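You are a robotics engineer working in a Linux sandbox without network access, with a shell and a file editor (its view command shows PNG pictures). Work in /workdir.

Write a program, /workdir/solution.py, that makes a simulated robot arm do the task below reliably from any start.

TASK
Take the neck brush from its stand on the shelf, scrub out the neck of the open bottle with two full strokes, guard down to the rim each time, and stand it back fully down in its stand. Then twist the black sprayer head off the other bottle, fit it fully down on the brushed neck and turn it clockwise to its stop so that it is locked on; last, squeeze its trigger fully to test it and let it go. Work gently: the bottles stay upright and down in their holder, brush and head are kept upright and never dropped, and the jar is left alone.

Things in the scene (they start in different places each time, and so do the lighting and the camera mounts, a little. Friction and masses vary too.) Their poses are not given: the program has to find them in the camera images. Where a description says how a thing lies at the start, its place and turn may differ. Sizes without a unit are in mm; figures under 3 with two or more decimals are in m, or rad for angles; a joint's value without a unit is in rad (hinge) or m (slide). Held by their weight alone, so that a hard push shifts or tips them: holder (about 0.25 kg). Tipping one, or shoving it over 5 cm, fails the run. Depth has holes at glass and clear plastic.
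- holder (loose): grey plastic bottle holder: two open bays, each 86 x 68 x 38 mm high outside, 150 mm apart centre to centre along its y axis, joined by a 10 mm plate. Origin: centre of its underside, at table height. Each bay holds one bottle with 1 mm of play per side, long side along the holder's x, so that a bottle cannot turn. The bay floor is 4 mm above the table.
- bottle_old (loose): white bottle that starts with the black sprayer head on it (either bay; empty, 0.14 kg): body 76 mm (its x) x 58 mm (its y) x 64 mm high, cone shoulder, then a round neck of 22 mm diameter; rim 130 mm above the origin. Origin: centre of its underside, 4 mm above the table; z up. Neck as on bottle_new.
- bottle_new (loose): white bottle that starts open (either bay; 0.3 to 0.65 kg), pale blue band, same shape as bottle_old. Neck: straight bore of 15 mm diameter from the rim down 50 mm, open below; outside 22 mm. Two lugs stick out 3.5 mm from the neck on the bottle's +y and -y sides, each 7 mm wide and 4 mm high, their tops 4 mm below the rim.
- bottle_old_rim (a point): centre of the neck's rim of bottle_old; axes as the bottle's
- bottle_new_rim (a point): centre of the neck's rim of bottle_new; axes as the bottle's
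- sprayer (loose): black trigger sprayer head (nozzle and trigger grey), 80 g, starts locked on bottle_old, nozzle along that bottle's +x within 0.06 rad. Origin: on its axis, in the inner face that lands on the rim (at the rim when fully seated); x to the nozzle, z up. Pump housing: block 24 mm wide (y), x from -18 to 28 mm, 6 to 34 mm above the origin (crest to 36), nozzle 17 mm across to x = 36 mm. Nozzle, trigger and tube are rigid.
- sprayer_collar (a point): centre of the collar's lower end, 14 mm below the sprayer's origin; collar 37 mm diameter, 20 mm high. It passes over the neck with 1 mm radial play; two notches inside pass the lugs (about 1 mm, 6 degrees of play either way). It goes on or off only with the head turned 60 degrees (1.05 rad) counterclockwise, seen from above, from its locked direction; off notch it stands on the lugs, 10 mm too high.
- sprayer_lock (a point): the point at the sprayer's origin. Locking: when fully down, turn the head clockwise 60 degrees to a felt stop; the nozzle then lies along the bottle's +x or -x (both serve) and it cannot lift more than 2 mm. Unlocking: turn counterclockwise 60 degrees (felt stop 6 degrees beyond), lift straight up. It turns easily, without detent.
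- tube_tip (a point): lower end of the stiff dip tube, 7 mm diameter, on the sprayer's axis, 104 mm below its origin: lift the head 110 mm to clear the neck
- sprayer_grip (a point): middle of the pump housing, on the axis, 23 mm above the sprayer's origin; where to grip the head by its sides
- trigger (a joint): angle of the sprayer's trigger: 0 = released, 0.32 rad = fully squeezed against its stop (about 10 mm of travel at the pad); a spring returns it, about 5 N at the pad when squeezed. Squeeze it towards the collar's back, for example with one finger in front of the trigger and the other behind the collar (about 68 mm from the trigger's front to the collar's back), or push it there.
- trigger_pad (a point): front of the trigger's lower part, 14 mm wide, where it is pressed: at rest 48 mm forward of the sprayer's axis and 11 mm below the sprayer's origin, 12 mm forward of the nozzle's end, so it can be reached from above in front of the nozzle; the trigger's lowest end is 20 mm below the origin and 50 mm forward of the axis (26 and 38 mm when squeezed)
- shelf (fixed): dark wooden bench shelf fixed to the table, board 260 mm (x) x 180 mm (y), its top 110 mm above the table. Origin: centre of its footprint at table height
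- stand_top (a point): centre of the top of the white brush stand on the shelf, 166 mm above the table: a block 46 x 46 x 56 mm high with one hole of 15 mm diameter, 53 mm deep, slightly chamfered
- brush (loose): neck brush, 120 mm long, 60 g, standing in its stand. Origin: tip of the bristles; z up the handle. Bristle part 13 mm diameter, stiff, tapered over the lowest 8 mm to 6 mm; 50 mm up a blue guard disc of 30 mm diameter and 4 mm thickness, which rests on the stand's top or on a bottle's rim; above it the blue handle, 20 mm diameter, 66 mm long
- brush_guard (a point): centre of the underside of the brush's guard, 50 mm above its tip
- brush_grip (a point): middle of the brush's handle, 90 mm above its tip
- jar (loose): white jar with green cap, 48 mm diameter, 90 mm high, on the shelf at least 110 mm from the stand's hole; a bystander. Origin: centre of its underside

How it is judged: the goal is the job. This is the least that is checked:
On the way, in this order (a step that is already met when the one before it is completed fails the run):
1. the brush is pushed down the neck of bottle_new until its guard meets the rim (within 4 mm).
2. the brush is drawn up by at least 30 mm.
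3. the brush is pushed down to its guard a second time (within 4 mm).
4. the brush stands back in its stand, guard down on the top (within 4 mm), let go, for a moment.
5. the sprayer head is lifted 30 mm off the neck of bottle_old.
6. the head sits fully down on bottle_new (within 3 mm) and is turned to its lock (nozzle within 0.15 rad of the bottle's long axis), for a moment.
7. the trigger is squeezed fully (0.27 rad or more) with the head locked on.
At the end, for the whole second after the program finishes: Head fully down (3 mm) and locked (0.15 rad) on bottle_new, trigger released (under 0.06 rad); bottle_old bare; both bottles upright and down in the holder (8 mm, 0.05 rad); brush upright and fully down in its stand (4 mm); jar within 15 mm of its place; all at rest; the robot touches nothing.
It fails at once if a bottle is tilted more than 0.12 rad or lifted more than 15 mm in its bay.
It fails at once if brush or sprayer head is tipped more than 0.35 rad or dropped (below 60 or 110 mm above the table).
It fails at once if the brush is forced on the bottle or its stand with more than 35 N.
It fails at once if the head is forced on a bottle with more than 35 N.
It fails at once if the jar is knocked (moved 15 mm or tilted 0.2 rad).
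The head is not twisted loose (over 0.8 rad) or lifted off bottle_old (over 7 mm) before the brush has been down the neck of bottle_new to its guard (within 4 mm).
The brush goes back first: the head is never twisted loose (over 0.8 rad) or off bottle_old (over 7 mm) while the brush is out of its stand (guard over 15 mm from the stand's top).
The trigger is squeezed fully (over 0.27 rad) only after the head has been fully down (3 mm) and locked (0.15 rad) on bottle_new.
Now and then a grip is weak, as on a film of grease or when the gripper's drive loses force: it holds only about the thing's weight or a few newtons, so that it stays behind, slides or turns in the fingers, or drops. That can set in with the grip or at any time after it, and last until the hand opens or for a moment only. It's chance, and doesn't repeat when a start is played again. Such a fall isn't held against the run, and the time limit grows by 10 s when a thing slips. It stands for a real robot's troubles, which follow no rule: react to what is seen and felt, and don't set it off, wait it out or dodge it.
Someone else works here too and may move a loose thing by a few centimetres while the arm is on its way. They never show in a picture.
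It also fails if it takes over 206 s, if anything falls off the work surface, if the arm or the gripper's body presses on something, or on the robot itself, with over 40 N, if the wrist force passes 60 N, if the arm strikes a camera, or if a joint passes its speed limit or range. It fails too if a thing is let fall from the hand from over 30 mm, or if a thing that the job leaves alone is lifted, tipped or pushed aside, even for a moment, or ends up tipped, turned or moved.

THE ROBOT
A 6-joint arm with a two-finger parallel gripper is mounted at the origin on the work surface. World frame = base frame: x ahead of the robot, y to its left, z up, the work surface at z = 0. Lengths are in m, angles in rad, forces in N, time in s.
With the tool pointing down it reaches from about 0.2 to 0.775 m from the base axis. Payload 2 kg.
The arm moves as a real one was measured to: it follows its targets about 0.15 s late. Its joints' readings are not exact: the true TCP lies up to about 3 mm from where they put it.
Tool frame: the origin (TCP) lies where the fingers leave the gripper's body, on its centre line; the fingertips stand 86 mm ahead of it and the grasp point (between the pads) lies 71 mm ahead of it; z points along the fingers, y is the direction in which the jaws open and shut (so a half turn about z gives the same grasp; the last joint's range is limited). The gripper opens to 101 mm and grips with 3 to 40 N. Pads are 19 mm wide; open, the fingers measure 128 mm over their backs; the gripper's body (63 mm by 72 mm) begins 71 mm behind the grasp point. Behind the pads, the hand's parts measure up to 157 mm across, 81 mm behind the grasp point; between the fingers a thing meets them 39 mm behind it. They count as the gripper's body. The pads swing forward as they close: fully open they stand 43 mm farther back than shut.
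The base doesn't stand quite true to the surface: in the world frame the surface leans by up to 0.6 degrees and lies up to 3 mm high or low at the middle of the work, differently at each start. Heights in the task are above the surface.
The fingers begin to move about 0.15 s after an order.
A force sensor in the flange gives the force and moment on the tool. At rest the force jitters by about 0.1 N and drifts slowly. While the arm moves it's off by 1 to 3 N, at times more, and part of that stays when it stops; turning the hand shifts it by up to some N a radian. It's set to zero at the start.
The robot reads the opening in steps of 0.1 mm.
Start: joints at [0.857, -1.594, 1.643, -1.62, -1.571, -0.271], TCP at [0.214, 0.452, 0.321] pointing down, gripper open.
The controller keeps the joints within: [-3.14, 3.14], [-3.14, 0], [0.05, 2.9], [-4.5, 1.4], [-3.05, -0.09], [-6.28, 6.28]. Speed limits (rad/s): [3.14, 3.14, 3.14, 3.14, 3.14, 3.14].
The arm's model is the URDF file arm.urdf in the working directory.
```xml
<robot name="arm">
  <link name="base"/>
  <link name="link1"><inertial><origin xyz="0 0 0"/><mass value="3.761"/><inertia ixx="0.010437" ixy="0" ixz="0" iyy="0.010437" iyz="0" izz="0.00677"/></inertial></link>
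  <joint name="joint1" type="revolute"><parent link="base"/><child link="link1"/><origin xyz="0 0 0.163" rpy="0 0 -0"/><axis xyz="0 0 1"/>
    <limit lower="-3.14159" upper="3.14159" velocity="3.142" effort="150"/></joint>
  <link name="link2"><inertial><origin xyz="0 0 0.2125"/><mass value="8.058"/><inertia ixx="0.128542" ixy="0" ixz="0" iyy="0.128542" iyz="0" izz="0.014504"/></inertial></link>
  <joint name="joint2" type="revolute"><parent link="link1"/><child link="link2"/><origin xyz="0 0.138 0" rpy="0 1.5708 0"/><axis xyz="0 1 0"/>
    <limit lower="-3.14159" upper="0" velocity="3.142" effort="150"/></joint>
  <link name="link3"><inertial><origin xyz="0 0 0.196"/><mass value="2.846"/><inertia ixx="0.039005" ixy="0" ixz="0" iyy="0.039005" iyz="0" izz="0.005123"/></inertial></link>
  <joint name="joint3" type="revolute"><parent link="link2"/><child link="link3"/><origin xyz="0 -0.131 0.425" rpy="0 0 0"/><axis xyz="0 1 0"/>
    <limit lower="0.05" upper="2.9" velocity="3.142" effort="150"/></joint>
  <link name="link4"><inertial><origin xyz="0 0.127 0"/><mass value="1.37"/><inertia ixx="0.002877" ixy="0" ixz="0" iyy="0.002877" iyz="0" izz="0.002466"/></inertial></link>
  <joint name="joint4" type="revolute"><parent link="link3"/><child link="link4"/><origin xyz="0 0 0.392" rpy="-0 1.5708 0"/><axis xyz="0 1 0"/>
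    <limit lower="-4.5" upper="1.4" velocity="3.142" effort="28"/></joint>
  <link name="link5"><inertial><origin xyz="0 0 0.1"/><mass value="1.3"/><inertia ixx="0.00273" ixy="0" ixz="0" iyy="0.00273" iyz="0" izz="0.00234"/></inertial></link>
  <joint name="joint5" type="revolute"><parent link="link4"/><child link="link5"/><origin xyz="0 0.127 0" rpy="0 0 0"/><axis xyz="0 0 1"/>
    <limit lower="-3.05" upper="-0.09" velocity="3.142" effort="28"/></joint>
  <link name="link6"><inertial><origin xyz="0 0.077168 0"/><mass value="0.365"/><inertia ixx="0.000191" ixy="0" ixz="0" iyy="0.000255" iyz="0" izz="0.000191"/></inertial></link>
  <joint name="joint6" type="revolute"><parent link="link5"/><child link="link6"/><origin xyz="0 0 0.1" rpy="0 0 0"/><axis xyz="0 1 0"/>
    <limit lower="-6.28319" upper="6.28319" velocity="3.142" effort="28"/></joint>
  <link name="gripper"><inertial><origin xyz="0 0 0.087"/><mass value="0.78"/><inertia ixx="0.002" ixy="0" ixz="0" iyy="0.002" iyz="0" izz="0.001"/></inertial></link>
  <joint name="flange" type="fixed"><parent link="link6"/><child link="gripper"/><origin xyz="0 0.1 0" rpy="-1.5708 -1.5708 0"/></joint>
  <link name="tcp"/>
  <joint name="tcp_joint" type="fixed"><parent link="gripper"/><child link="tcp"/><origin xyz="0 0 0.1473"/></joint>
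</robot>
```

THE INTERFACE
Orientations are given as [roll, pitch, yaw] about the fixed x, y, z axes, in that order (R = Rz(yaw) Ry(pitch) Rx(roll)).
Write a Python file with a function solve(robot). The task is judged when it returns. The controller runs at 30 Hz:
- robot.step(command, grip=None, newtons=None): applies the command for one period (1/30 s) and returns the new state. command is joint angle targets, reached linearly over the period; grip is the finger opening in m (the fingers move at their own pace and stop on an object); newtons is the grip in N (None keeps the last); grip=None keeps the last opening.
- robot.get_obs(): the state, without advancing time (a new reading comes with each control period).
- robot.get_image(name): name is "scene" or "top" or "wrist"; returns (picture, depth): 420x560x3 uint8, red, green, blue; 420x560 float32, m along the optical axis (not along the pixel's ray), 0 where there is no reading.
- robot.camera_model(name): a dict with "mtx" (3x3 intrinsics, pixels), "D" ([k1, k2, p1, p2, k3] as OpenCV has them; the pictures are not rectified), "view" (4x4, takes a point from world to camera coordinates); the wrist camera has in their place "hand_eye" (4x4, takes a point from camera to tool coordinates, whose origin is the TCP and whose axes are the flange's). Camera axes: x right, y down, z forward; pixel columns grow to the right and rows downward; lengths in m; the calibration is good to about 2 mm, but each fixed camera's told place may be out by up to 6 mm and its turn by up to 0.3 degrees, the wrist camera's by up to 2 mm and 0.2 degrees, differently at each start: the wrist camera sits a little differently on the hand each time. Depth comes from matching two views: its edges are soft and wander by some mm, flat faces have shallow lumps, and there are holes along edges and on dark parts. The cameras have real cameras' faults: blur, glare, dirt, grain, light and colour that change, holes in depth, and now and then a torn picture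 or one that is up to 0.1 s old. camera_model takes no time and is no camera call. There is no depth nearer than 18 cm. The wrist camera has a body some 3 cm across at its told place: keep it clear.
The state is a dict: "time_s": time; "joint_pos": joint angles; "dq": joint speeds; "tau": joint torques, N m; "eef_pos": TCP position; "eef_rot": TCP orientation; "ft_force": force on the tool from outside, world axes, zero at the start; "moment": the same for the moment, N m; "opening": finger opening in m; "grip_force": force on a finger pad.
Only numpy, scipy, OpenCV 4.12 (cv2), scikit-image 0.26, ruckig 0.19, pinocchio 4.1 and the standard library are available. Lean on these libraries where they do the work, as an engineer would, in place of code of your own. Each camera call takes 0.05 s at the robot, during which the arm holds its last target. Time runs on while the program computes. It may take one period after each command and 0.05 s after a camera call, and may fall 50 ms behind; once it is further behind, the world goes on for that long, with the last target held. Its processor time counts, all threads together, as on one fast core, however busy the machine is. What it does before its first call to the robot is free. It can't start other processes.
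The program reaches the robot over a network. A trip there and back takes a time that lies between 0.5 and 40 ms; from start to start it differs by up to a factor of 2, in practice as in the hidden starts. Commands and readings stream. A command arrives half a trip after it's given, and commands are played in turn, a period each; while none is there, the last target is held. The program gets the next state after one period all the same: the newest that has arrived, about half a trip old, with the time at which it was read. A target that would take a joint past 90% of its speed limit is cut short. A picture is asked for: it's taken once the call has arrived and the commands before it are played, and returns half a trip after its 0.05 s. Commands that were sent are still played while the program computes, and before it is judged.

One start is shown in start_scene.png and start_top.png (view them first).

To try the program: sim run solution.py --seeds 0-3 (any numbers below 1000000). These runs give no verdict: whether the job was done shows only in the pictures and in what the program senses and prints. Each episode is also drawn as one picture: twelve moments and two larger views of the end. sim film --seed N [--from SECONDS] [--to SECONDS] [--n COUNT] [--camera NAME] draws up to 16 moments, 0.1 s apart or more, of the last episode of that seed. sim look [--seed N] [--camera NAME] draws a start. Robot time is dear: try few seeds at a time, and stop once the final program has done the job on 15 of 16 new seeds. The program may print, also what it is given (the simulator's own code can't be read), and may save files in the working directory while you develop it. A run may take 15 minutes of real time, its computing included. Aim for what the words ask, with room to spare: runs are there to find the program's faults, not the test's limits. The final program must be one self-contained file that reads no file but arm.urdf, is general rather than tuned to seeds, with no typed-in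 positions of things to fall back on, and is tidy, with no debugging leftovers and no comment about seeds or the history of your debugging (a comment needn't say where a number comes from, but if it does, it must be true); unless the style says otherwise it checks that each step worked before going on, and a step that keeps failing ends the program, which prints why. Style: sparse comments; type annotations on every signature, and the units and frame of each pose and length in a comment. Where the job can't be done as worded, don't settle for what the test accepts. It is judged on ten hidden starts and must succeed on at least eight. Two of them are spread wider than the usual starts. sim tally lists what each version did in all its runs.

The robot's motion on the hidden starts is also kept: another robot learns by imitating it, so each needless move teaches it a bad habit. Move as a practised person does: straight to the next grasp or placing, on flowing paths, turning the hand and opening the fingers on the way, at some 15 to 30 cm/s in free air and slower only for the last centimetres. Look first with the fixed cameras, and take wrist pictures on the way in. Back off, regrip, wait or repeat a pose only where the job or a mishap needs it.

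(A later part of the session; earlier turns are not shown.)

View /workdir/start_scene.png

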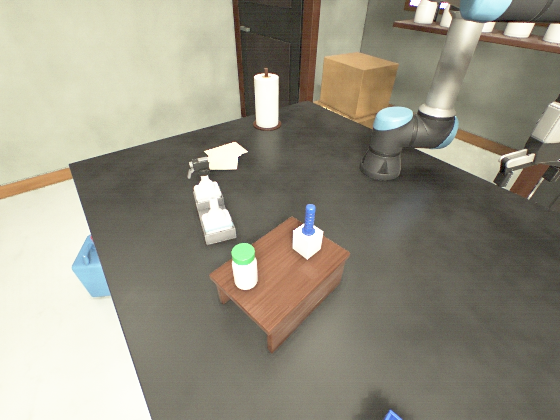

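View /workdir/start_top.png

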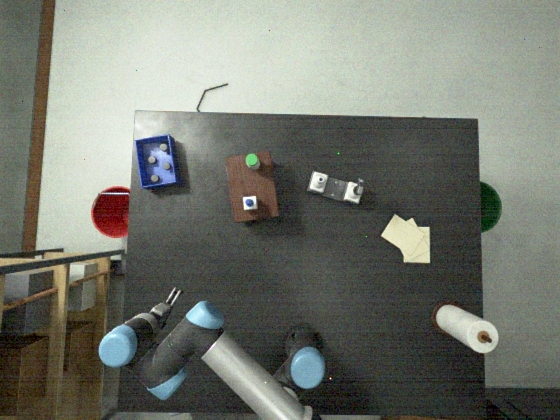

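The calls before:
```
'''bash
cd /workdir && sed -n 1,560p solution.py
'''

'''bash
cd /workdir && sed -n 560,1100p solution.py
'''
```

```text
"""Scrub the open bottle's neck, move the sprayer head onto it, lock it and test its trigger.

Units are m, rad, N and s. Poses and points are in the world frame unless a comment says otherwise;
a "height" is measured from the table's surface, a "z" in the world frame.
The brush's origin is taken at the underside of its guard and a bottle's at its rim, so that
a brush or head that is fully down has its origin at the top of the hole it stands in.
"""
from __future__ import annotations

from collections import deque
from collections.abc import Callable
from dataclasses import dataclass
from typing import Any

import cv2
import numpy as np
import pinocchio as pin
from ruckig import InputParameter, OutputParameter, Result, Ruckig, Synchronization
from scipy.optimize import least_squares

Array = np.ndarray
Shape = Callable[[Array], Array]  # points in a thing's own frame -> signed distance to it, m

PERIOD = 1 / 30  # s
TRIES = 4
UP = np.array([0.0, 0.0, 1.0])

# Heights above the table, m.
RIM_HEIGHT = 0.134
STAND_HEIGHT = 0.166
JAR_HEIGHT = 0.200

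BAY_OFFSET = 0.075  # m from the holder's centre along its y
NOTCH_TURN = np.pi / 3  # rad, counterclockwise from the locked direction
STROKE = 0.040  # m that the brush is drawn up; its tip stays in the neck
HOVER = 0.030  # m of air under fingertips, bristles or tube for the last picture
ARC = 0.025  # m that the hand goes on rising as it sets off sideways
SEATED = 0.002  # m above or below fully down

# In the head's frame, m.
COLLAR_RADIUS = 0.0185
COLLAR_DEPTH = 0.014
LUG_STOP = 0.010  # how much too high it stands when off notch
TRIGGER_SQUEEZED = 0.037  # x of the trigger's front on its stop
PINCH_DEPTH = 0.011  # fingertips below the origin, level with the trigger's pad

# Tool z with the fingers shut, m.
PAD_CENTRE = 0.071
FINGERTIP = 0.086

# Finger openings, m.
GRIP_OPEN = 0.050
PINCH_OPEN = 0.084

# Speeds, m/s.
FREE = 0.27
RISE = 0.20
NEAR = 0.13
ENTER = 0.04
FEEL = 0.010
CREEP = 0.007

TURN_RATE = 1.5  # rad/s

CONTACT_FORCE = 3.5  # N
STOP_TORQUE = 0.07  # N m
PINCH_FORCE = 22.0  # N


class Failure(Exception):
    """The job cannot go on."""


class Slipped(Exception):
    """The thing is no longer properly held."""


@dataclass
class Pose:
    position: Array  # m, world
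    yaw: float = 0.0  # rad about the world's z
    pitch: float = 0.0  # rad about its own y


def wrap(angle: float) -> float:
    return (angle + np.pi) % (2 * np.pi) - np.pi


def turn(yaw: float, pitch: float = 0.0) -> Array:
    return pin.rpy.rpyToMatrix(0.0, pitch, yaw)


def level_distance(a: Array, b: Array) -> float:
    """Between two points in the world's xy plane, m."""
    return float(np.linalg.norm(a[:2] - b[:2]))


def tool_rotation(heading: float, pitch: float) -> Array:
    """Tool axes in the world: fingers down, the camera on the side opposite to `heading`."""
    return turn(heading, pitch) @ np.diag([-1.0, 1.0, -1.0])


def pad_setback(opening: float) -> float:
    """How far the pads stand behind their shut position, m; they swing on 55 mm links."""
    shut = 0.059  # sine of the links' angle when shut
    return 0.055 * (np.sqrt(1 - shut**2) - np.sqrt(1 - (shut + opening / 0.110) ** 2))


# ---------------------------------------------------------------- shapes (own frames, m)


def corner(*gaps: Array) -> Array:
    """Signed distance to a solid, from the signed gaps to its perpendicular faces."""
    stacked = np.stack(gaps)
    return np.sqrt((np.maximum(stacked, 0) ** 2).sum(0)) + np.minimum(stacked.max(0), 0)


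def span(value: Array, low: float | Array, high: float | Array) -> Array:
    return np.maximum(low - value, value - high)


def cylinder(p: Array, radius: float, low: float, high: float) -> Array:
    return corner(np.hypot(p[:, 0], p[:, 1]) - radius, span(p[:, 2], low, high))


def neck_shape(p: Array) -> Array:
    radius, z = np.hypot(p[:, 0], p[:, 1]), p[:, 2]
    wall = np.interp(z, [-0.066, -0.0525, -0.0435, -0.0375], [0.027, 0.0205, 0.014, 0.0105])
    outside = (radius - wall) * np.where(z < -0.0375, 0.85, 1.0)
    return np.minimum(corner(np.maximum(outside, 0.0075 - radius), z), z + 0.066)


def body_shape(p: Array) -> Array:
    return corner(np.abs(p[:, 0]) - 0.030, np.abs(p[:, 1]) - 0.021, p[:, 2] + 0.073) - 0.007


def brush_shape(p: Array) -> Array:
    handle = cylinder(p, 0.008, 0.002, 0.068) - 0.002
    guard = cylinder(p, 0.015, 0.0, 0.004)
    return np.minimum.reduce([handle, guard, cylinder(p, 0.0065, -0.048, 0.0)])


def head_shape(p: Array) -> Array:
    x, y, z = p.T
    top = np.where(x < 0.010, 0.031, 0.029)
    housing = corner(span(x, -0.013, 0.024), np.abs(y) - 0.006, span(z, 0.006, top)) - 0.005
    nozzle = corner(np.hypot(y, z - 0.022) - 0.008, span(x, 0.025, 0.036))
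    collar = cylinder(p, COLLAR_RADIUS, -COLLAR_DEPTH, 0.006)
    return np.minimum.reduce([housing, nozzle, collar, cylinder(p, 0.0035, -0.104, 0.0)])


@dataclass
class Thing:
    name: str
    shape: Shape
    top: float  # m above its origin
    tip: float  # m below its origin
    grip: Array  # m, own frame: the point between the pads, above its centre of mass
    width: float  # m between the pads
    newtons: float
    home: str  # the hole it starts in
    hole: str  # the hole it stands in or is on its way to

    @property
    def floor(self) -> float:
        """Height of its hole's top above the table, m."""
        return STAND_HEIGHT if self.hole == "stand" else RIM_HEIGHT

    @property
    def anchor(self) -> Array:
        """Its origin when it is properly gripped, m, tool frame."""
        return self.grip + UP * (PAD_CENTRE - pad_setback(self.width))


# ---------------------------------------------------------------- vision


@dataclass
class View:
    points: Array  # m, world
    colours: Array
    table: Array  # the plane z = a x + b y + c, m, world
    tcp: Array  # m, world, when the picture was taken

    def __post_init__(self) -> None:
        self.heights = self.height(self.points)

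    def height(self, points: Array) -> Array:
        """Height above the table, m."""
        return points[..., 2] - points[..., :2] @ self.table[:2] - self.table[2]

    def around(self, centre: Array, radius: float, low: float, high: float) -> Array:
        """The points within `radius` of `centre`'s vertical and between two heights (m, world)."""
        points = self.points[(self.heights > low) & (self.heights < high)]
        return points[np.hypot(points[:, 0] - centre[0], points[:, 1] - centre[1]) < radius]


class Camera:
    def __init__(self, robot: Any, name: str) -> None:
        self.robot, self.name = robot, name
        self.model = robot.camera_model(name)
        # Camera to tool for the wrist camera, camera to world for the others, m.
        self.mount = np.array(self.model["hand_eye"]) if name == "wrist" else np.linalg.inv(self.model["view"])
        pixels = np.dstack(np.meshgrid(np.arange(560.0), np.arange(420.0))).reshape(-1, 1, 2)
        flat = cv2.undistortPoints(pixels, self.model["mtx"], self.model["D"]).reshape(420, 560, 2)
        self.rays = np.dstack([flat, np.ones((420, 560))]).astype(np.float32)

    def look(self) -> View:
        picture, depth = self.robot.get_image(self.name)
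        state = self.robot.get_obs()
        tcp, pose, valid = np.array(state["eef_pos"]), self.mount, depth > 0
        if self.name == "wrist":
            pose = pin.SE3(pin.rpy.rpyToMatrix(*state["eef_rot"]), tcp).homogeneous @ pose
            # Pixels on a step in depth float between the two surfaces.
            cross = cv2.getStructuringElement(cv2.MORPH_CROSS, (3, 3))
            valid &= cv2.morphologyEx(depth, cv2.MORPH_GRADIENT, cross) < 0.03 * depth
        pose = pose.astype(np.float32)
        points = (self.rays * depth[..., None])[valid] @ pose[:3, :3].T + pose[:3, 3]
        return View(points, picture[valid], fit_table(points), tcp)

    def align_to_fingers(self) -> None:
        """Correct the wrist camera's told place by where it sees the open fingertips."""
        shifts = [shift for shift in (self.finger_shift() for _ in range(3)) if np.linalg.norm(shift) < 0.004]
        if shifts:
            self.mount[:3, 3] -= self.mount[:3, :2] @ np.median(shifts, axis=0)

    def finger_shift(self) -> Array:
        """How far the fingertips appear from where they should, m along the camera's x and y."""
        _, depth = self.robot.get_image(self.name)
        opening, mtx = self.robot.get_obs()["opening"], self.model["mtx"]
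        hand = cv2.morphologyEx((depth < 0.19).astype(np.uint8), cv2.MORPH_OPEN, np.ones((7, 7)))
        labels = cv2.connectedComponents(hand)[1]
        hand = labels == labels[-1, labels.shape[1] // 2]
        # The tips' near edge in the tool frame, m: midway between them, then on each one.
        tips = np.array([[0.0087, side * (opening / 2 + 0.006), FINGERTIP - pad_setback(opening)]
                         for side in (0, -1, 1)])
        seen = (tips - self.mount[:3, 3]) @ self.mount[:3, :3]
        pixels = (seen @ mtx.T)[:, :2] / seen[:, 2:]
        (column, row), (left, _), (right, _) = pixels.round().astype(int)
        top = np.median(hand[:, np.r_[left - 8:left + 8, right - 8:right + 8]].argmax(0)) - 0.5
        rows = hand[row + 15:row + 45]
        middle = column - 0.5 + np.median(rows[:, column:].argmax(1) - rows[:, column - 1::-1].argmax(1)) / 2
        return (np.array([middle, top]) - pixels[0]) * seen[0, 2] / mtx[0, 0]


def thin(points: Array, count: int) -> Array:
    return points[::len(points) // count + 1].astype(float)


def fit_table(points: Array) -> Array:
    """a, b and c of the table's plane z = a x + b y + c (m, world)."""
    low = thin(points, 6000)
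    low = low[(np.abs(low[:, 2]) < 0.04) & (np.hypot(low[:, 0], low[:, 1]) < 0.9)]
    if len(low) < 100:
        return np.zeros(3, np.float32)
    terms = np.c_[low[:, :2], np.ones(len(low))]
    plane = np.array([0.0, 0.0, np.median(low[:, 2])])
    for band in (0.009, 0.006, 0.004):
        flat = np.abs(low[:, 2] - terms @ plane) < band
        plane = np.linalg.lstsq(terms[flat], low[flat, 2], rcond=None)[0]
    return plane.astype(np.float32)


def gaps(points: Array, shape: Shape, pose: Pose) -> Array:
    """Signed distances (m) of world points from a shape at `pose`."""
    return shape((points - pose.position) @ turn(pose.yaw, pose.pitch))


def agreement(points: Array, shape: Shape, pose: Pose) -> float:
    """Share of the points that lie on the shape."""
    return float((np.abs(gaps(points, shape, pose)) < 0.0015).mean())


def closest(points: Array, shape: Shape, poses: list[Pose]) -> Pose:
    return min(poses, key=lambda pose: np.minimum(np.abs(gaps(points, shape, pose)), 0.003).mean())


def fit_shape(points: Array, shape: Shape, guess: Pose, yaw: bool = False, pitch: bool = False) -> Pose:
    """The best pose near `guess`; its angles change only if asked."""
    free = np.array([True, True, True, yaw, pitch])
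    scale = np.array([0.001, 0.001, 0.001, 0.03, 0.03])[free]

    def pose_of(change: Array) -> Pose:
        values = np.r_[guess.position, guess.yaw, guess.pitch]
        values[free] += change * scale
        return Pose(values[:3], values[3], values[4])

    change = np.zeros(free.sum())
    for softness in (3.0, 0.8):  # mm
        change = least_squares(lambda x: 1000 * gaps(points, shape, pose_of(x)), change, loss="cauchy",
                               f_scale=softness, xtol=3e-3, ftol=1e-3, max_nfev=12).x
    return pose_of(change)


def densest(points: Array, radius: float) -> Array:
    """The points of the fullest cluster of `radius` (m), as seen from above."""
    sample = thin(points, 300)
    near = np.linalg.norm(sample[:, None, :2] - sample[None, :, :2], axis=2) < radius
    return sample[near[near.sum(1).argmax()]]


def find_stand(view: View) -> Array | None:
    """Top of the stand (m, world), by the blue handle that rises from it."""
    red, green, blue = view.colours.T.astype(np.float32)
    handle = (blue > 1.3 * red + 5) & (blue > 1.15 * green) & (view.heights > 0.18) & (view.heights < 0.25)
    distance = np.hypot(view.points[:, 0], view.points[:, 1])
    points = view.points[handle & (distance > 0.25) & (distance < 0.85)]
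    if len(points) < 6:
        return None
    return np.r_[densest(points, 0.015).mean(0)[:2], STAND_HEIGHT]


def match_bottles(view: View, centre: Array, reach: float, yaws: Array, offset: float) -> Pose | None:
    """Pose at rim height that has a bottle's body `offset` to either side, within `reach` of `centre` (m, world)."""
    cell, half = 0.004, 32  # m; cells
    size = 2 * (int(reach / cell) + half) + 1
    low = view.heights < 0.118
    index = np.round((view.points[low, :2] - centre[:2]) / cell).astype(int) + size // 2
    inside = (np.minimum(*index.T) >= 0) & (np.maximum(*index.T) < size)
    index, heights = index[inside], view.heights[low][inside]
    grid = np.zeros((size, size), np.float32)
    grid[tuple(index[(heights < 0.030) | (heights > 0.102)].T)] = -1
    grid[tuple(index[(heights > 0.052) & (heights < 0.098)].T)] = 1
    x, y = np.mgrid[-half:half + 1, -half:half + 1] * cell
    best, found = 200.0 if offset else 100.0, None
    for yaw in yaws:
        along, across = x * np.cos(yaw) + y * np.sin(yaw), y * np.cos(yaw) - x * np.sin(yaw)
        gap = np.maximum(np.abs(along) - 0.038, np.abs(np.abs(across) - offset) - 0.029)
        template = (np.clip(-gap / cell, -1, 1) * (gap < 0.016)).astype(np.float32)
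        scores = cv2.matchTemplate(grid, template, cv2.TM_CCORR)
        if scores.max() > best:
            peak = np.array(np.unravel_index(scores.argmax(), scores.shape)) + half - size // 2
            best, found = scores.max(), Pose(np.r_[centre[:2] + peak * cell, RIM_HEIGHT], yaw)
    return found


def rims_of(holder: Pose) -> list[Array]:
    """Both rims (m, world), from the pose midway between them."""
    return [holder.position + turn(holder.yaw) @ [0.0, side * BAY_OFFSET, 0.0] for side in (-1, 1)]


def nozzle_direction(view: View, bottle: Pose) -> float:
    """Yaw (rad) of that end of the bottle's long axis which the head overhangs."""

    def middle(low: float, high: float, half_width: float) -> float:
        """Of the points between two heights above the table; m along the bottle's x."""
        x, y, _ = ((view.around(bottle.position, 0.060, low, high) - bottle.position) @ turn(bottle.yaw)).T
        x = x[np.abs(y) < half_width]
        return np.percentile(x, [2, 98]).mean() if len(x) else 0.0

    return bottle.yaw + np.pi * (middle(0.125, 0.184, 0.022) < middle(0.045, 0.100, 0.035))


def find_neck(view: View, guess: Array, bare: bool) -> Array | None:
    """Centre of a bottle's rim (m, world), from its shoulder and, if it is `bare`, its neck."""
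    rim = guess
    for radius in (0.032, 0.027):
        points = view.around(rim, radius, 0.060, RIM_HEIGHT + (0.004 if bare else -0.025))
        if len(points) < 400:
            return None
        points = thin(points, 700)
        heights = view.height(points)
        points[:, :2] += (heights - RIM_HEIGHT)[:, None] * view.table[:2]  # undoes the table's lean
        start = np.r_[rim[:2], np.median(points[:, 2] - heights) + RIM_HEIGHT]
        rim = fit_shape(points, neck_shape, Pose(start)).position
    return rim if agreement(points, neck_shape, Pose(rim)) > 0.7 else None


def find_bottle(view: View, guess: Pose, bare: bool) -> Pose | None:
    """A bottle's rim and yaw; it may have been moved some centimetres from `guess`."""
    body = match_bottles(view, guess.position, 0.068, guess.yaw + np.linspace(-0.3, 0.3, 3), 0.0)
    rim = body and find_neck(view, body.position, bare)
    if rim is None:
        return None
    points = view.around(rim, 0.052, 0.050, 0.072)
    points = thin(points[np.linalg.norm(points[:, :2] - rim[:2], axis=1) > 0.029], 600)
    if len(points) < 150:
        return None
    body = fit_shape(points, body_shape, Pose(rim, body.yaw), yaw=True)
    return Pose(rim, body.yaw) if agreement(points, body_shape, body) > 0.7 else None


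def find_brush(view: View, thing: Thing, hole: Array) -> Pose | None:
    """The brush as it stands in its hole, whose top is near `hole` (m, world)."""
    level = thing.floor + thing.top
    top = view.around(hole, 0.050, level - 0.012, level + 0.020)
    if len(top) < 100:
        return None
    top = densest(top, 0.015)
    start = np.r_[top.mean(0)[:2], np.percentile(top[:, 2], 80) - thing.top]
    points = thin(view.around(start, 0.017, view.height(start) + 0.0025, level + 0.020), 700)
    pose = fit_shape(points, thing.shape, Pose(start))
    return pose if agreement(points, thing.shape, pose) > 0.7 else None


def find_head(view: View, thing: Thing, rim: Array) -> Pose | None:
    """The head as it stands on the neck at `rim` (m, world), however it is turned."""
    points = view.around(rim, 0.038, RIM_HEIGHT + 0.003, RIM_HEIGHT + 0.060)
    if len(points) < 600:
        return None
    points = thin(points, 700)
    start = np.r_[rim[:2], np.percentile(points[:, 2], 90) - thing.top]
    guesses = [Pose(start, yaw) for yaw in np.linspace(-np.pi, np.pi, 32, endpoint=False)]
    pose = fit_shape(points, thing.shape, closest(points[::2], thing.shape, guesses), yaw=True)
    return pose if agreement(points, thing.shape, pose) > 0.7 else None


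def find_held(view: View, thing: Thing, expected: Pose, hanging: bool) -> Pose | None:
    """The thing in the fingers, from the part that shows above its hole; it may have slid or pivoted.

    A slight tilt only shows when it is `hanging` clear of its hole.
    """
    points = view.around(expected.position, 0.060, thing.floor + 0.002, 1.0)
    across = (points - expected.position) @ turn(expected.yaw)[:, 1]
    points = points[(np.abs(across) < 0.020) & (np.linalg.norm(points - view.tcp, axis=1) > FINGERTIP + 0.002)]
    if len(points) < 80:
        return None
    points = thin(points, 500)
    pivot = expected.position + turn(expected.yaw, expected.pitch) @ thing.grip
    for tilts, free in ((np.zeros(1), hanging), (np.linspace(-0.35, 0.35, 15), True)):
        guesses = [Pose(pivot - turn(expected.yaw, pitch) @ (thing.grip + UP * slide), expected.yaw, pitch)
                   for slide in np.arange(-0.012, 0.046, 0.002) for pitch in expected.pitch + tilts]
        pose = fit_shape(points, thing.shape, closest(points[::2], thing.shape, guesses), pitch=free)
        if agreement(points, thing.shape, pose) > 0.9:
            return pose
    return None


def trigger_front(view: View, head: Pose) -> float | None:
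    """The x that the trigger's lower part reaches in the head's frame, m."""
    x, y, z = ((view.around(head.position, 0.060, 0.105, RIM_HEIGHT) - head.position) @ turn(head.yaw)).T
    lower = (x > 0.025) & (np.abs(y) < 0.010) & (z < -0.004)
    return float(np.percentile(x[lower], 90)) if lower.sum() >= 12 else None


# ---------------------------------------------------------------- motion


class Axes:
    """Jerk-limited motion of a few coordinates towards a target that may change on the way."""

    def __init__(self, start: Array, acceleration: Array) -> None:
        self.planner = Ruckig(len(start), PERIOD)
        self.input, self.output = InputParameter(len(start)), OutputParameter(len(start))
        self.input.synchronization = Synchronization.Phase
        self.input.max_acceleration = list(acceleration)
        self.input.max_jerk = list(8 * acceleration)
        self.stop_at(start)

    @property
    def position(self) -> Array:
        return np.array(self.input.current_position)

    @property
    def target(self) -> Array:
        return np.array(self.input.target_position)

    def stop_at(self, position: Array) -> None:
        rest = [0.0] * len(position)
        self.input.current_position = self.input.target_position = list(position)
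        self.input.current_velocity = self.input.current_acceleration = self.input.target_velocity = rest
        self.done = True

    def aim(self, target: Array, speeds: Array, end_speeds: Array) -> None:
        self.input.target_position = list(target)
        self.input.target_velocity = list(np.sign(target - self.position) * end_speeds)
        self.input.max_velocity = list(speeds)
        self.planner.reset()
        self.done = False

    def advance(self) -> None:
        if not self.done:
            self.done = self.planner.update(self.input, self.output) == Result.Finished
            self.output.pass_to_input(self.input)


class Arm:
    """Steers one point of the tool, the anchor. Level and vertical motion run independently, so paths can arc."""

    def __init__(self, robot: Any) -> None:
        self.robot = robot
        self.model = pin.buildModelFromUrdf("arm.urdf")
        self.data, self.frame = self.model.createData(), self.model.getFrameId("tcp")
        self.state = robot.get_obs()
        self.joints = np.array(self.state["joint_pos"])
        self.anchor = np.zeros(3)  # m, tool frame
        x, y, z = self.state["eef_pos"]
        # x, y (m, world), heading and pitch (rad); z (m, world).
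        self.level = Axes(np.array([x, y, self.state["eef_rot"][2] - np.pi, 0.0]), np.array([0.7, 0.7, 4.0, 2.0]))
        self.vertical = Axes(np.array([z]), np.array([0.8]))
        self.opening, self.newtons = float(self.state["opening"]), 15.0
        self.held_width: float | None = None  # m
        self.pad_force = 0.0  # N, when the held thing's place in the fingers was last known
        self.pads_changed = False
        self.loads: deque[Array] = deque(maxlen=4)
        self.zero = np.zeros(6)

    @property
    def position(self) -> Array:
        """The anchor as commanded, m, world."""
        return np.r_[self.level.position[:2], self.z]

    @property
    def z(self) -> float:
        return self.vertical.position[0]

    @property
    def heading(self) -> float:
        return self.level.position[2]

    @property
    def pitch(self) -> float:
        return self.level.position[3]

    @property
    def rotation(self) -> Array:
        return tool_rotation(self.heading, self.pitch)

    @property
    def measured(self) -> Array:
        """The anchor as the joints read, m, world."""
        return self.state["eef_pos"] + self.rotation @ self.anchor

    @property
    def distance_left(self) -> float:
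        return level_distance(self.level.target, self.level.position)

    @property
    def load(self) -> Array:
        """Force (N) and moment (N m) on the tool since the last tare, world axes."""
        return (self.loads[-1] + self.loads[-2]) / 2 - self.zero

    @property
    def grip_is_weak(self) -> bool:
        return self.state["grip_force"] < max(0.6 * self.newtons, min(self.pad_force, self.newtons) - 1.6)

    def note_pad_force(self) -> None:
        self.pad_force, self.pads_changed = self.state["grip_force"], False

    def tare(self) -> None:
        self.zero = np.mean(self.loads, axis=0)

    def nearest_heading(self, heading: float) -> float:
        return self.heading + wrap(heading - self.heading)

    def set_anchor(self, anchor: Array) -> None:
        """Steer another point (m, tool frame) from now on. The arm must be at rest."""
        position = self.position + self.rotation @ (anchor - self.anchor)
        self.anchor = anchor
        self.level.stop_at(np.r_[position[:2], self.heading, self.pitch])
        self.vertical.stop_at(position[2:])

    def aim_level(self, xy: Array, heading: float, pitch: float = 0.0, speed: float = FREE) -> None:
        """Set the anchor off for `xy` (m, world) and the hand for `heading` and `pitch` (rad)."""
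        way = np.abs(xy[:2] - self.level.position[:2]) + 1e-6
        limit = speed * way.max() / np.linalg.norm(way)
        self.level.aim(np.r_[xy[:2], heading, pitch], np.array([limit, limit, TURN_RATE, TURN_RATE / 2]), np.zeros(4))

    def aim_heading(self, heading: float, rate: float, end_rate: float = 0.0) -> None:
        target = np.r_[self.level.position[:2], heading, self.pitch]
```

```text
        target = np.r_[self.level.position[:2], heading, self.pitch]
        self.level.aim(target, np.array([FREE, FREE, rate, rate]), np.array([0.0, 0.0, end_rate, 0.0]))

    def aim_z(self, z: float, speed: float, end_speed: float = 0.0) -> None:
        """Set the anchor off for `z` (m, world), to arrive at `end_speed` (m/s)."""
        self.vertical.aim(np.array([z]), np.array([speed]), np.array([end_speed]))

    def halt(self) -> None:
        """Stop where the arm is, dropping the lead that its target has."""
        heading = self.nearest_heading(self.state["eef_rot"][2] - np.pi)
        self.level.stop_at(np.r_[self.level.position[:2], heading, self.pitch])
        self.vertical.stop_at(self.measured[2:])
        self.tick()

    def brake(self) -> None:
        """Stop at the target last sent."""
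        self.level.stop_at(self.level.position)
        self.vertical.stop_at(self.vertical.position)
        self.settle()

    def tick(self) -> None:
        self.level.advance()
        self.vertical.advance()
        goal = pin.SE3(self.rotation, self.position - self.rotation @ self.anchor)
        joints = self.joints
        for _ in range(3):
            jacobian = pin.computeFrameJacobian(self.model, self.data, joints, self.frame)
            pin.framesForwardKinematics(self.model, self.data, joints)
            joints = joints + np.linalg.solve(jacobian, pin.log6(self.data.oMf[self.frame].actInv(goal)).vector)
        if np.any(joints < self.model.lowerPositionLimit) or np.any(joints > self.model.upperPositionLimit):
            raise Failure("the path leaves the arm's reach")
        self.joints = joints
        self.state = self.robot.step(joints, self.opening, self.newtons)
        self.loads.append(np.r_[self.state["ft_force"], self.state["moment"]])
        if self.held_width is not None:
            self.pads_changed |= abs(self.state["grip_force"] - self.pad_force) > 2.5
            if self.state["opening"] < self.held_width - 0.004:
                self.held_width = None
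                raise Slipped("it left the fingers")

    def run(self, until: Callable[[], bool] | None = None) -> None:
        """Move on until the targets are reached or the condition holds."""
        while not (self.level.done and self.vertical.done) and not (until and until()):
            self.tick()

    def wait(self, seconds: float, until: Callable[[], bool]) -> bool:
        for _ in range(round(seconds / PERIOD)):
            if until():
                return True
            self.tick()
        return until()

    def settle(self) -> None:
        self.run()
        self.wait(0.5, self.arrived)

    def arrived(self) -> bool:
        return np.linalg.norm(self.measured - self.position) < 0.0006 and np.abs(self.state["dq"]).max() < 0.08

    def travel(self, goal: Array, heading: float, pitch: float = 0.0, leave: float = 0.0, cruise: float = 0.0) -> None:
        """Arc to `goal`: straight up to z = `leave`, across at z = `cruise` or higher, then down (m, world)."""
        self.aim_z(max(cruise, leave, goal[2]), RISE)
        self.run(lambda: self.z >= leave)
        self.aim_level(goal, heading, pitch)
        self.run(lambda: self.distance_left < 0.06)
        self.aim_z(goal[2], RISE)
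        self.settle()

    def descend(self, z: float, speed: float, end_speed: float = 0.0) -> bool:
        """Go down to `z` (m, world), but halt on a touch (True) or a change in the grip."""
        if self.z > z:
            self.aim_z(z, speed, end_speed)
            self.run(lambda: self.vertical.done or self.touching() or self.pads_changed)
            if not end_speed:
                self.wait(0.15, lambda: self.touching() or self.pads_changed)
        touched = self.touching()
        if touched or self.pads_changed:
            self.halt()
        return touched

    def touching(self) -> bool:
        return self.load[2] > CONTACT_FORCE

    def close(self, newtons: float) -> float:
        """Close the fingers until they rest on something; returns the opening, m."""
        self.opening, self.newtons = 0.0, newtons
        start, recent = self.state["opening"], deque(maxlen=3)

        def resting() -> bool:
            recent.append(self.state["opening"])
            return len(recent) == 3 and np.ptp(recent) < 0.0004 and recent[-1] < start - 0.002

        self.wait(1.5, resting)
        return self.state["opening"]

    def open(self, opening: float, clear: float) -> None:
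        """Open the fingers to `opening`, waiting only until they are `clear` apart (m)."""
        self.held_width, self.opening = None, opening
        if not self.wait(2.0, lambda: self.state["opening"] > clear):
            raise Failure("the fingers do not open")


# ---------------------------------------------------------------- the job


class Job:
    def __init__(self, robot: Any) -> None:
        self.arm = Arm(robot)
        self.wrist, self.top, self.scene = (Camera(robot, name) for name in ("wrist", "top", "scene"))
        self.brush = Thing("brush", brush_shape, top=0.070, tip=0.050, grip=np.array([0.0, 0.0, 0.040]),
                           width=0.020, newtons=12.0, home="stand", hole="stand")
        self.head = Thing("sprayer head", head_shape, top=0.036, tip=0.104, grip=np.array([0.005, 0.0, 0.027]),
                          width=0.024, newtons=15.0, home="old", hole="old")
        self.holes: dict[str, Array] = {}  # m, world: top centres of "stand", "old" and "new"
        self.lock = 0.0  # rad, the nozzle's direction when locked
        self.tilt = 0.0  # rad, pitch of the held thing relative to the hand
        self.clear_z = 0.0  # m, world: TCP z above which the fingers clear the thing they last held
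        self.scrubbed = False

    def run(self) -> None:
        self.survey()
        self.handle(self.brush, self.scrub)
        for _ in range(TRIES):
            self.handle(self.head, self.refit_head)
            if self.test_trigger():
                return
        raise Failure("the head does not stay locked on the new bottle")

    # ---- looking

    def survey(self) -> None:
        self.wrist.align_to_fingers()
        for camera in [self.top, self.scene] * TRIES:
            view = camera.look()
            if "stand" not in self.holes and (stand := find_stand(view)) is not None:
                self.holes["stand"] = stand
            if "old" not in self.holes:
                self.tell_bottles_apart(view)
            if len(self.holes) == 3:
                return
        raise Failure("the fixed cameras do not show the brush and both bottles")

    def tell_bottles_apart(self, view: View) -> None:
        workspace, reach = np.array([0.45, 0.0]), 0.5  # m, world: the table in front of the arm
        holder = match_bottles(view, workspace, reach, np.linspace(0.0, np.pi, 24, endpoint=False), BAY_OFFSET)
        if holder is None:
            return
        tops = [(len(view.around(rim, 0.045, RIM_HEIGHT + 0.014, RIM_HEIGHT + 0.05)), rim) for rim in rims_of(holder)]
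        (bare, new), (capped, old) = sorted(tops, key=lambda top: top[0])
        if capped > 15 + 2 * bare:
            self.holes.update(old=old, new=new)
            self.lock = self.arm.nearest_heading(nozzle_direction(view, Pose(old, holder.yaw)))

    def place_holder(self, holder: Pose) -> None:
        across = turn(holder.yaw)[:, 1]
        names = sorted(("old", "new"), key=lambda name: self.holes[name] @ across)
        self.holes.update(zip(names, rims_of(holder)))
        self.lock = holder.yaw

    def locate_bottle(self, view: View, name: str, bare: bool) -> bool:
        """Update both rims and the lock's direction from a wrist view of one bottle, if it shows."""
        centre = (self.holes["old"] + self.holes["new"]) / 2
        bottle = find_bottle(view, Pose(self.holes[name], self.lock), bare)
        if bottle is None:
            yaws = self.lock + np.linspace(-0.6, 0.6, 13)
            if holder := match_bottles(self.scene.look(), centre, 0.15, yaws, BAY_OFFSET):
                self.place_holder(holder)
            return False
        side = np.sign((centre - self.holes[name]) @ turn(self.lock)[:, 1])
        self.place_holder(Pose(bottle.position + turn(bottle.yaw)[:, 1] * side * BAY_OFFSET, bottle.yaw))
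        return True

    def find_standing(self, view: View, thing: Thing) -> Pose | None:
        if thing.hole != "stand" and not self.locate_bottle(view, thing.hole, False):
            return None
        hole = self.holes[thing.hole]
        if thing is self.head:
            pose = find_head(view, thing, hole)
            return pose and Pose(np.r_[hole[:2], pose.position[2]], self.arm.nearest_heading(pose.yaw))
        pose = find_brush(view, thing, hole)
        if pose and thing.hole == "stand":
            self.holes["stand"] = pose.position
        return pose and Pose(pose.position, self.arm.heading)

    def find_in_hand(self, view: View, thing: Thing, hanging: bool) -> tuple[Array, float] | None:
        """The held thing's origin (m, tool frame) and its tilt in the hand (rad)."""
        arm = self.arm
        expected = Pose(view.tcp + arm.rotation @ arm.anchor, arm.heading, arm.pitch + self.tilt)
        pose = find_held(view, thing, expected, hanging)
        return pose and (arm.rotation.T @ (pose.position - view.tcp), pose.pitch - arm.pitch)

    def measure_grip(self, view: View, thing: Thing, hanging: bool = False) -> bool:
        """Steer the thing by where the picture shows it in the fingers."""
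        self.arm.note_pad_force()
        held = self.find_in_hand(view, thing, hanging)
        if held is None:
            return False
        self.arm.set_anchor(held[0])
        self.tilt = held[1] if abs(held[1]) > 0.03 else 0.0
        return True

    # ---- handling

    def handle(self, thing: Thing, work: Callable[[], None]) -> None:
        """Take the thing and do the work. After a slip, stand it in its hole, grip it anew and resume."""
        for _ in range(TRIES + 2):
            try:
                pose = self.put_down(thing) if self.arm.held_width else None
                pose = pose or self.approach(thing)
                if thing is self.brush and self.scrubbed and thing.hole == "stand":
                    return
                self.grip(thing, pose)
                work()
                self.release(thing, PINCH_OPEN if thing is self.head else GRIP_OPEN)
                return
            except Slipped as slip:
                print(f"The {thing.name} slipped: {slip}")
                if self.arm.held_width is None:
                    self.stop_empty_handed(thing)
        raise Failure(f"the {thing.name} keeps slipping")

    def stop_empty_handed(self, thing: Thing) -> None:
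        """Stop and open the hand; the lost thing is to be looked for in the nearer of its holes."""
        arm = self.arm
        arm.opening = GRIP_OPEN
        arm.brake()
        thing.hole = min((thing.home, "new"), key=lambda name: level_distance(self.holes[name], arm.position))
        self.release(thing, GRIP_OPEN)

    def approach(self, thing: Thing) -> Pose:
        """Bring the open hand above the thing and find it."""
        arm = self.arm
        arm.opening = GRIP_OPEN
        above = UP * (thing.top + HOVER + FINGERTIP - pad_setback(GRIP_OPEN))  # m, world: hole to TCP
        leave = self.clear_z
        for _ in range(TRIES + 1):
            arm.travel(self.holes[thing.hole] + above, self.lock, 0.0, leave, leave + ARC)
            leave = 0.0
            pose = self.find_standing(self.wrist.look(), thing)
            if pose and level_distance(pose.position, arm.position) < 0.025:
                return pose
        raise Failure(f"the {thing.name} is not standing where it should; it may have fallen")

    def grip(self, thing: Thing, pose: Pose) -> None:
        arm, heading = self.arm, pose.yaw
        if thing is self.head:
            self.lock += np.pi * round((pose.yaw - NOTCH_TURN / 2 - self.lock) / np.pi)
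            heading = self.lock if abs(pose.yaw - self.lock) < 0.12 else pose.yaw
        arm.set_anchor(thing.anchor)
        self.tilt = 0.0
        arm.aim_level(pose.position, heading)
        arm.run(lambda: arm.distance_left < 0.008 and abs(arm.heading - heading) < 0.1)
        arm.aim_z(pose.position[2], NEAR)
        arm.run()
        arm.tare()
        width = arm.close(thing.newtons)
        if abs(width - thing.width) > 0.003:
            raise Slipped(f"the fingers closed to {width * 1000:.0f} mm")
        arm.held_width = width
        arm.note_pad_force()

    def release(self, thing: Thing, opening: float) -> None:
        arm = self.arm
        arm.open(opening, thing.width + 0.004)
        arm.set_anchor(np.zeros(3))
        self.clear_z = self.holes[thing.hole][2] + thing.top + FINGERTIP

    def put_down(self, thing: Thing) -> Pose | None:
        """Lower a badly held thing, its tip still in the hole, and let go. Returns its pose if it is fully down."""
        arm, hole = self.arm, self.holes[thing.hole]
        arm.brake()
        seen = self.measure_grip(self.wrist.look(), thing)
        if not seen:
            self.sink(thing, hole[2], 2 * FEEL)
        elif arm.z > hole[2] + SEATED:
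            self.lower(thing)
        pose = Pose(hole, arm.heading) if seen and abs(arm.z - hole[2]) < SEATED else None
        self.release(thing, GRIP_OPEN)
        return pose

    def lift(self, thing: Thing, rise: float, speed: float, onward: float = 0.0) -> View:
        """Draw the thing `rise` up its hole, bound for z = `onward` if higher (m, world), and see that it came."""
        arm, z = self.arm, self.holes[thing.hole][2] + rise
        if np.linalg.norm(arm.anchor - thing.anchor) > 0.005 or abs(self.tilt) > 0.05:
            raise Slipped("it has shifted in the fingers")
        arm.aim_z(max(z, onward), speed)
        arm.run(lambda: arm.grip_is_weak or arm.z >= z)
        if arm.grip_is_weak:
            raise Slipped("the grip is weak")
        for _ in range(2):
            view = self.wrist.look()
            held = self.find_in_hand(view, thing, False)
            if held and abs(held[0][2] - arm.anchor[2]) < 0.0025 and abs(held[1] - self.tilt) < 0.035:
                return view
        raise Slipped("it slides in the fingers")

    def sink(self, thing: Thing, z: float, speed: float, end_speed: float = 0.0) -> bool:
        """Lower the held thing to `z` (m, world) or until it touches (True); look again if its grip changes."""
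        arm = self.arm
        for _ in range(3 * TRIES):
            touched = arm.descend(z, speed, end_speed)
            if touched or not arm.pads_changed:
                return touched
            arm.settle()
            self.measure_grip(self.wrist.look(), thing)
        raise Failure(f"the grip on the {thing.name} keeps changing")

    def lower(self, thing: Thing) -> float:
        """Push the thing gently down its hole; returns how far above fully down it ends, m."""
        arm, z = self.arm, self.holes[thing.hole][2]
        legs = [(z + 0.0015, NEAR, CREEP), (z - 0.004, CREEP, 0.0)]
        if thing is self.head:
            legs = [(z + COLLAR_DEPTH + 0.002, NEAR, FEEL), (z + LUG_STOP - 0.002, FEEL, FEEL)] + legs
        touched = any(self.sink(thing, *leg) for leg in legs)
        if not touched or abs(arm.z - z) > SEATED:
            arm.settle()
            self.measure_grip(self.wrist.look(), thing)
        return arm.z - z

    def carry(self, thing: Thing, hole: str, twist: float, leave: float, cruise: float) -> None:
        """Take the thing to a hole, turned `twist` (rad) from the lock's direction, and put its tip in.

        `leave` and `cruise` are z of its origin on the way (m, world), as in Arm.travel.
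        """
        arm, thing.hole = self.arm, hole
        pitch = -self.tilt
        for _ in range(TRIES + 1):
            arm.travel(self.holes[hole] + UP * (thing.tip + HOVER), self.lock + twist, pitch, leave, cruise)
            leave = cruise = 0.0
            view = self.wrist.look()
            seen = self.measure_grip(view, thing, True) and (hole == "stand" or self.locate_bottle(view, hole, True))
            mouth, heading, lean = self.holes[hole], self.lock + twist, pitch + self.tilt
            # A thing that has pivoted is righted with the wrist; one that goes on pivoting is fed in tip first.
            righting = not pitch and abs(lean) > 0.04
            if righting:
                pitch = -self.tilt
            if righting or not seen or level_distance(mouth, arm.position) > 0.015:
                leave = min(arm.z + 0.01, mouth[2] + thing.tip + HOVER / 2)
                continue
            arm.tare()
            arm.aim_level(mouth + turn(heading, lean) @ UP * thing.tip, heading, pitch)
            arm.run(lambda: arm.distance_left < (0.006 if arm.z > mouth[2] + thing.tip + HOVER / 2 else 0.0005))
            entry = mouth[2] + thing.tip
            if not (self.sink(thing, entry + 0.003, NEAR, ENTER) or self.sink(thing, entry - 0.008, ENTER, ENTER)):
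                arm.aim_level(mouth, heading, pitch, ENTER)
                return
            leave = entry + 0.008
        raise Failure(f"the {thing.name} does not go into the {hole} hole")

    # ---- the steps

    def move_brush(self, hole: str) -> None:
        arm, brush = self.arm, self.brush
        cruise = self.holes["stand"][2] - STAND_HEIGHT + JAR_HEIGHT + 0.015 + brush.tip  # m, world: clears the jar
        for _ in range(TRIES):
            start = self.holes[brush.hole][2]
            self.lift(brush, brush.tip - 0.008, NEAR, cruise)
            self.carry(brush, hole, 0.0, max(start + brush.tip + 0.015, cruise - 0.040), cruise)
            if abs(self.lower(brush)) < SEATED:
                return
        raise Failure(f"the brush does not go fully down into the {hole} hole")

    def scrub(self) -> None:
        """The first stroke is the brush's way into the neck, the second follows a partial draw."""
        brush = self.brush
        if brush.hole == "stand":
            self.move_brush("new")
        for _ in range(TRIES + 1):
            if self.scrubbed:
                self.move_brush("stand")
                return
            view = self.lift(brush, STROKE, NEAR)
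            rim = find_neck(view, self.holes["new"], False)
            if rim is None or level_distance(rim, self.arm.position) > 0.006:
                self.move_brush("new")
            else:
                self.scrubbed = abs(self.lower(brush)) < SEATED
        raise Failure("the second stroke does not end on the rim")

    def unlock_head(self) -> None:
        arm, head = self.arm, self.head
        for extra in (0.0, 0.06, -0.06, 0.12):  # rad
            arm.aim_heading(self.lock + NOTCH_TURN + extra, TURN_RATE)
            arm.run()
            arm.wait(0.2, lambda: abs(wrap(arm.state["eef_rot"][2] - np.pi - arm.heading)) < 0.04)
            arm.tare()
            # The empty bottle is too light to feel: look whether it comes up too.
            view = self.lift(head, 0.010, ENTER, self.holes["old"][2] + 0.012)
            rim = find_neck(view, self.holes["old"], False)
            if rim is not None and view.height(rim) < RIM_HEIGHT + 0.003:
                return
            arm.brake()
            self.sink(head, self.holes["old"][2], FEEL)
        raise Failure("the head does not come off the old bottle")

    def seat_head(self) -> None:
        """Feel the collar over the neck and the notches over the lugs."""
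        arm, head = self.arm, self.head
        centre, heading = self.holes["new"], self.lock + NOTCH_TURN
        # Tried in turn when it stands on the rim (m, world) or on the lugs (rad).
        shifts = [turn(angle) @ [radius, 0.0, 0.0] for radius in (0.0014, 0.0026)
                  for angle in np.linspace(0.0, 2 * np.pi, 6, endpoint=False)]
        twists = [twist for twist in (0.0, 0.09, -0.09, 0.18, -0.18) if abs(heading + twist - arm.heading) > 0.03]
        looked = False
        while abs(gap := self.lower(head)) > SEATED:
            if gap < 0 or not shifts or not twists:
                raise Failure("the head does not go fully down on the new bottle")
            on_lugs = gap < (LUG_STOP + COLLAR_DEPTH) / 2
            xy = arm.position
            arm.aim_z(arm.z + 0.002, ENTER)
            arm.settle()
            if on_lugs:
                heading = self.lock + NOTCH_TURN + twists.pop(0)
            elif not looked and (rim := find_neck(self.wrist.look(), centre, False)) is not None:
                looked, centre, xy = True, rim, rim
            else:
                xy = centre + shifts.pop(0)
            arm.aim_level(xy, heading, arm.pitch)
            arm.settle()
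            arm.tare()

    def turn_to_stop(self) -> None:
        arm, rate = self.arm, 0.15  # rad/s
        arm.aim_z(arm.z + 0.0003, CREEP)
        arm.tare()
        if arm.heading > self.lock + 0.02:
            arm.aim_heading(self.lock - 0.015, TURN_RATE, rate)
            arm.run(lambda: arm.level.done or arm.load[5] > 3 * STOP_TORQUE)
        if arm.load[5] <= 3 * STOP_TORQUE:
            arm.tare()
            arm.aim_heading(self.lock - 0.22, rate)
            arm.run(lambda: arm.load[5] > STOP_TORQUE)
        arm.halt()

    def refit_head(self) -> None:
        arm, head = self.arm, self.head
        if head.hole == "old":
            rim = self.holes["old"]
            if arm.z < rim[2] + LUG_STOP / 2:
                self.unlock_head()
            leave = rim[2] + head.tip + 0.015  # m, world
            self.lift(head, head.tip - 0.012, RISE, leave + ARC)
            self.carry(head, "new", NOTCH_TURN, leave, leave + ARC)
        if arm.z - self.holes["new"][2] > SEATED:
            self.seat_head()
        self.turn_to_stop()

    def look_at_head(self) -> tuple[View, Pose] | None:
        """A side view of the head and its pose, if it is down and locked on the new bottle."""
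        arm, side = self.arm, self.lock - np.pi / 2
        for _ in range(TRIES):
            above = self.holes["new"] + turn(self.lock) @ [0.015, 0.0, 0.135]
            arm.travel(above, side, leave=min(arm.z + 0.015, above[2]))
            view = self.wrist.look()
            pose = self.find_standing(view, self.head)
            if pose and level_distance(pose.position, arm.position) < 0.03:
                down = abs(pose.position[2] - self.holes["new"][2]) < 0.003
                locked = down and abs(wrap(pose.yaw - self.lock)) < 0.11
                return (view, Pose(pose.position, self.lock)) if locked else None
        raise Failure("the head is not to be seen on the new bottle")

    def pinch(self, head: Pose, depth: float) -> bool:
        """Squeeze the trigger, fingertips `depth` (m) below the head's origin, and let it go.

        The hand moves as it closes, so that one finger stays at the collar's back and the bottle is not pushed.
        """
        arm, forward = self.arm, turn(head.yaw)[:, 0]
        squeezed = COLLAR_RADIUS + TRIGGER_SQUEEZED  # m of opening
        back, side = head.position - forward * COLLAR_RADIUS, arm.nearest_heading(head.yaw - np.pi / 2)
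        arm.aim_level(back + forward * (PINCH_OPEN / 2 - 0.005), side)
        arm.run(lambda: arm.distance_left < 0.008)
        arm.aim_z(head.position[2] - depth + FINGERTIP - pad_setback(squeezed), NEAR)
        arm.run()
        arm.newtons = PINCH_FORCE
        arm.aim_level(back + forward * squeezed / 2, side, speed=0.03)
        while not arm.level.done:
            arm.opening = 2 * (arm.position - back) @ forward
            arm.tick()
        arm.close(PINCH_FORCE)
        firm = arm.wait(0.3, lambda: arm.state["grip_force"] > 0.7 * PINCH_FORCE)
        on_stop = firm and abs(arm.state["opening"] - squeezed) < 0.0014
        front = trigger_front(self.wrist.look(), head)
        arm.open(PINCH_OPEN, PINCH_OPEN - 0.012)
        return on_stop and (front is None or front < TRIGGER_SQUEEZED + 0.003)

    def test_trigger(self) -> bool:
        """False if the head turns out not to be locked on."""
        seen = self.look_at_head()
        for deeper in (0.0, 0.0, 0.002, -0.002):  # m
            if seen is None:
                return False
            squeezed = self.pinch(seen[1], PINCH_DEPTH + deeper)
            seen = self.look_at_head()
            if squeezed and seen:
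                front = trigger_front(*seen)
                if front is not None and front < TRIGGER_SQUEEZED + 0.005:
                    raise Failure("the trigger does not spring back")
                return True
        raise Failure("the trigger does not go to its stop")


def solve(robot: Any) -> None:
    try:
        Job(robot).run()
        print("Done: neck scrubbed, head locked on the new bottle, trigger tested.")
    except Failure as failure:
        print(f"Stopped: {failure}")
```

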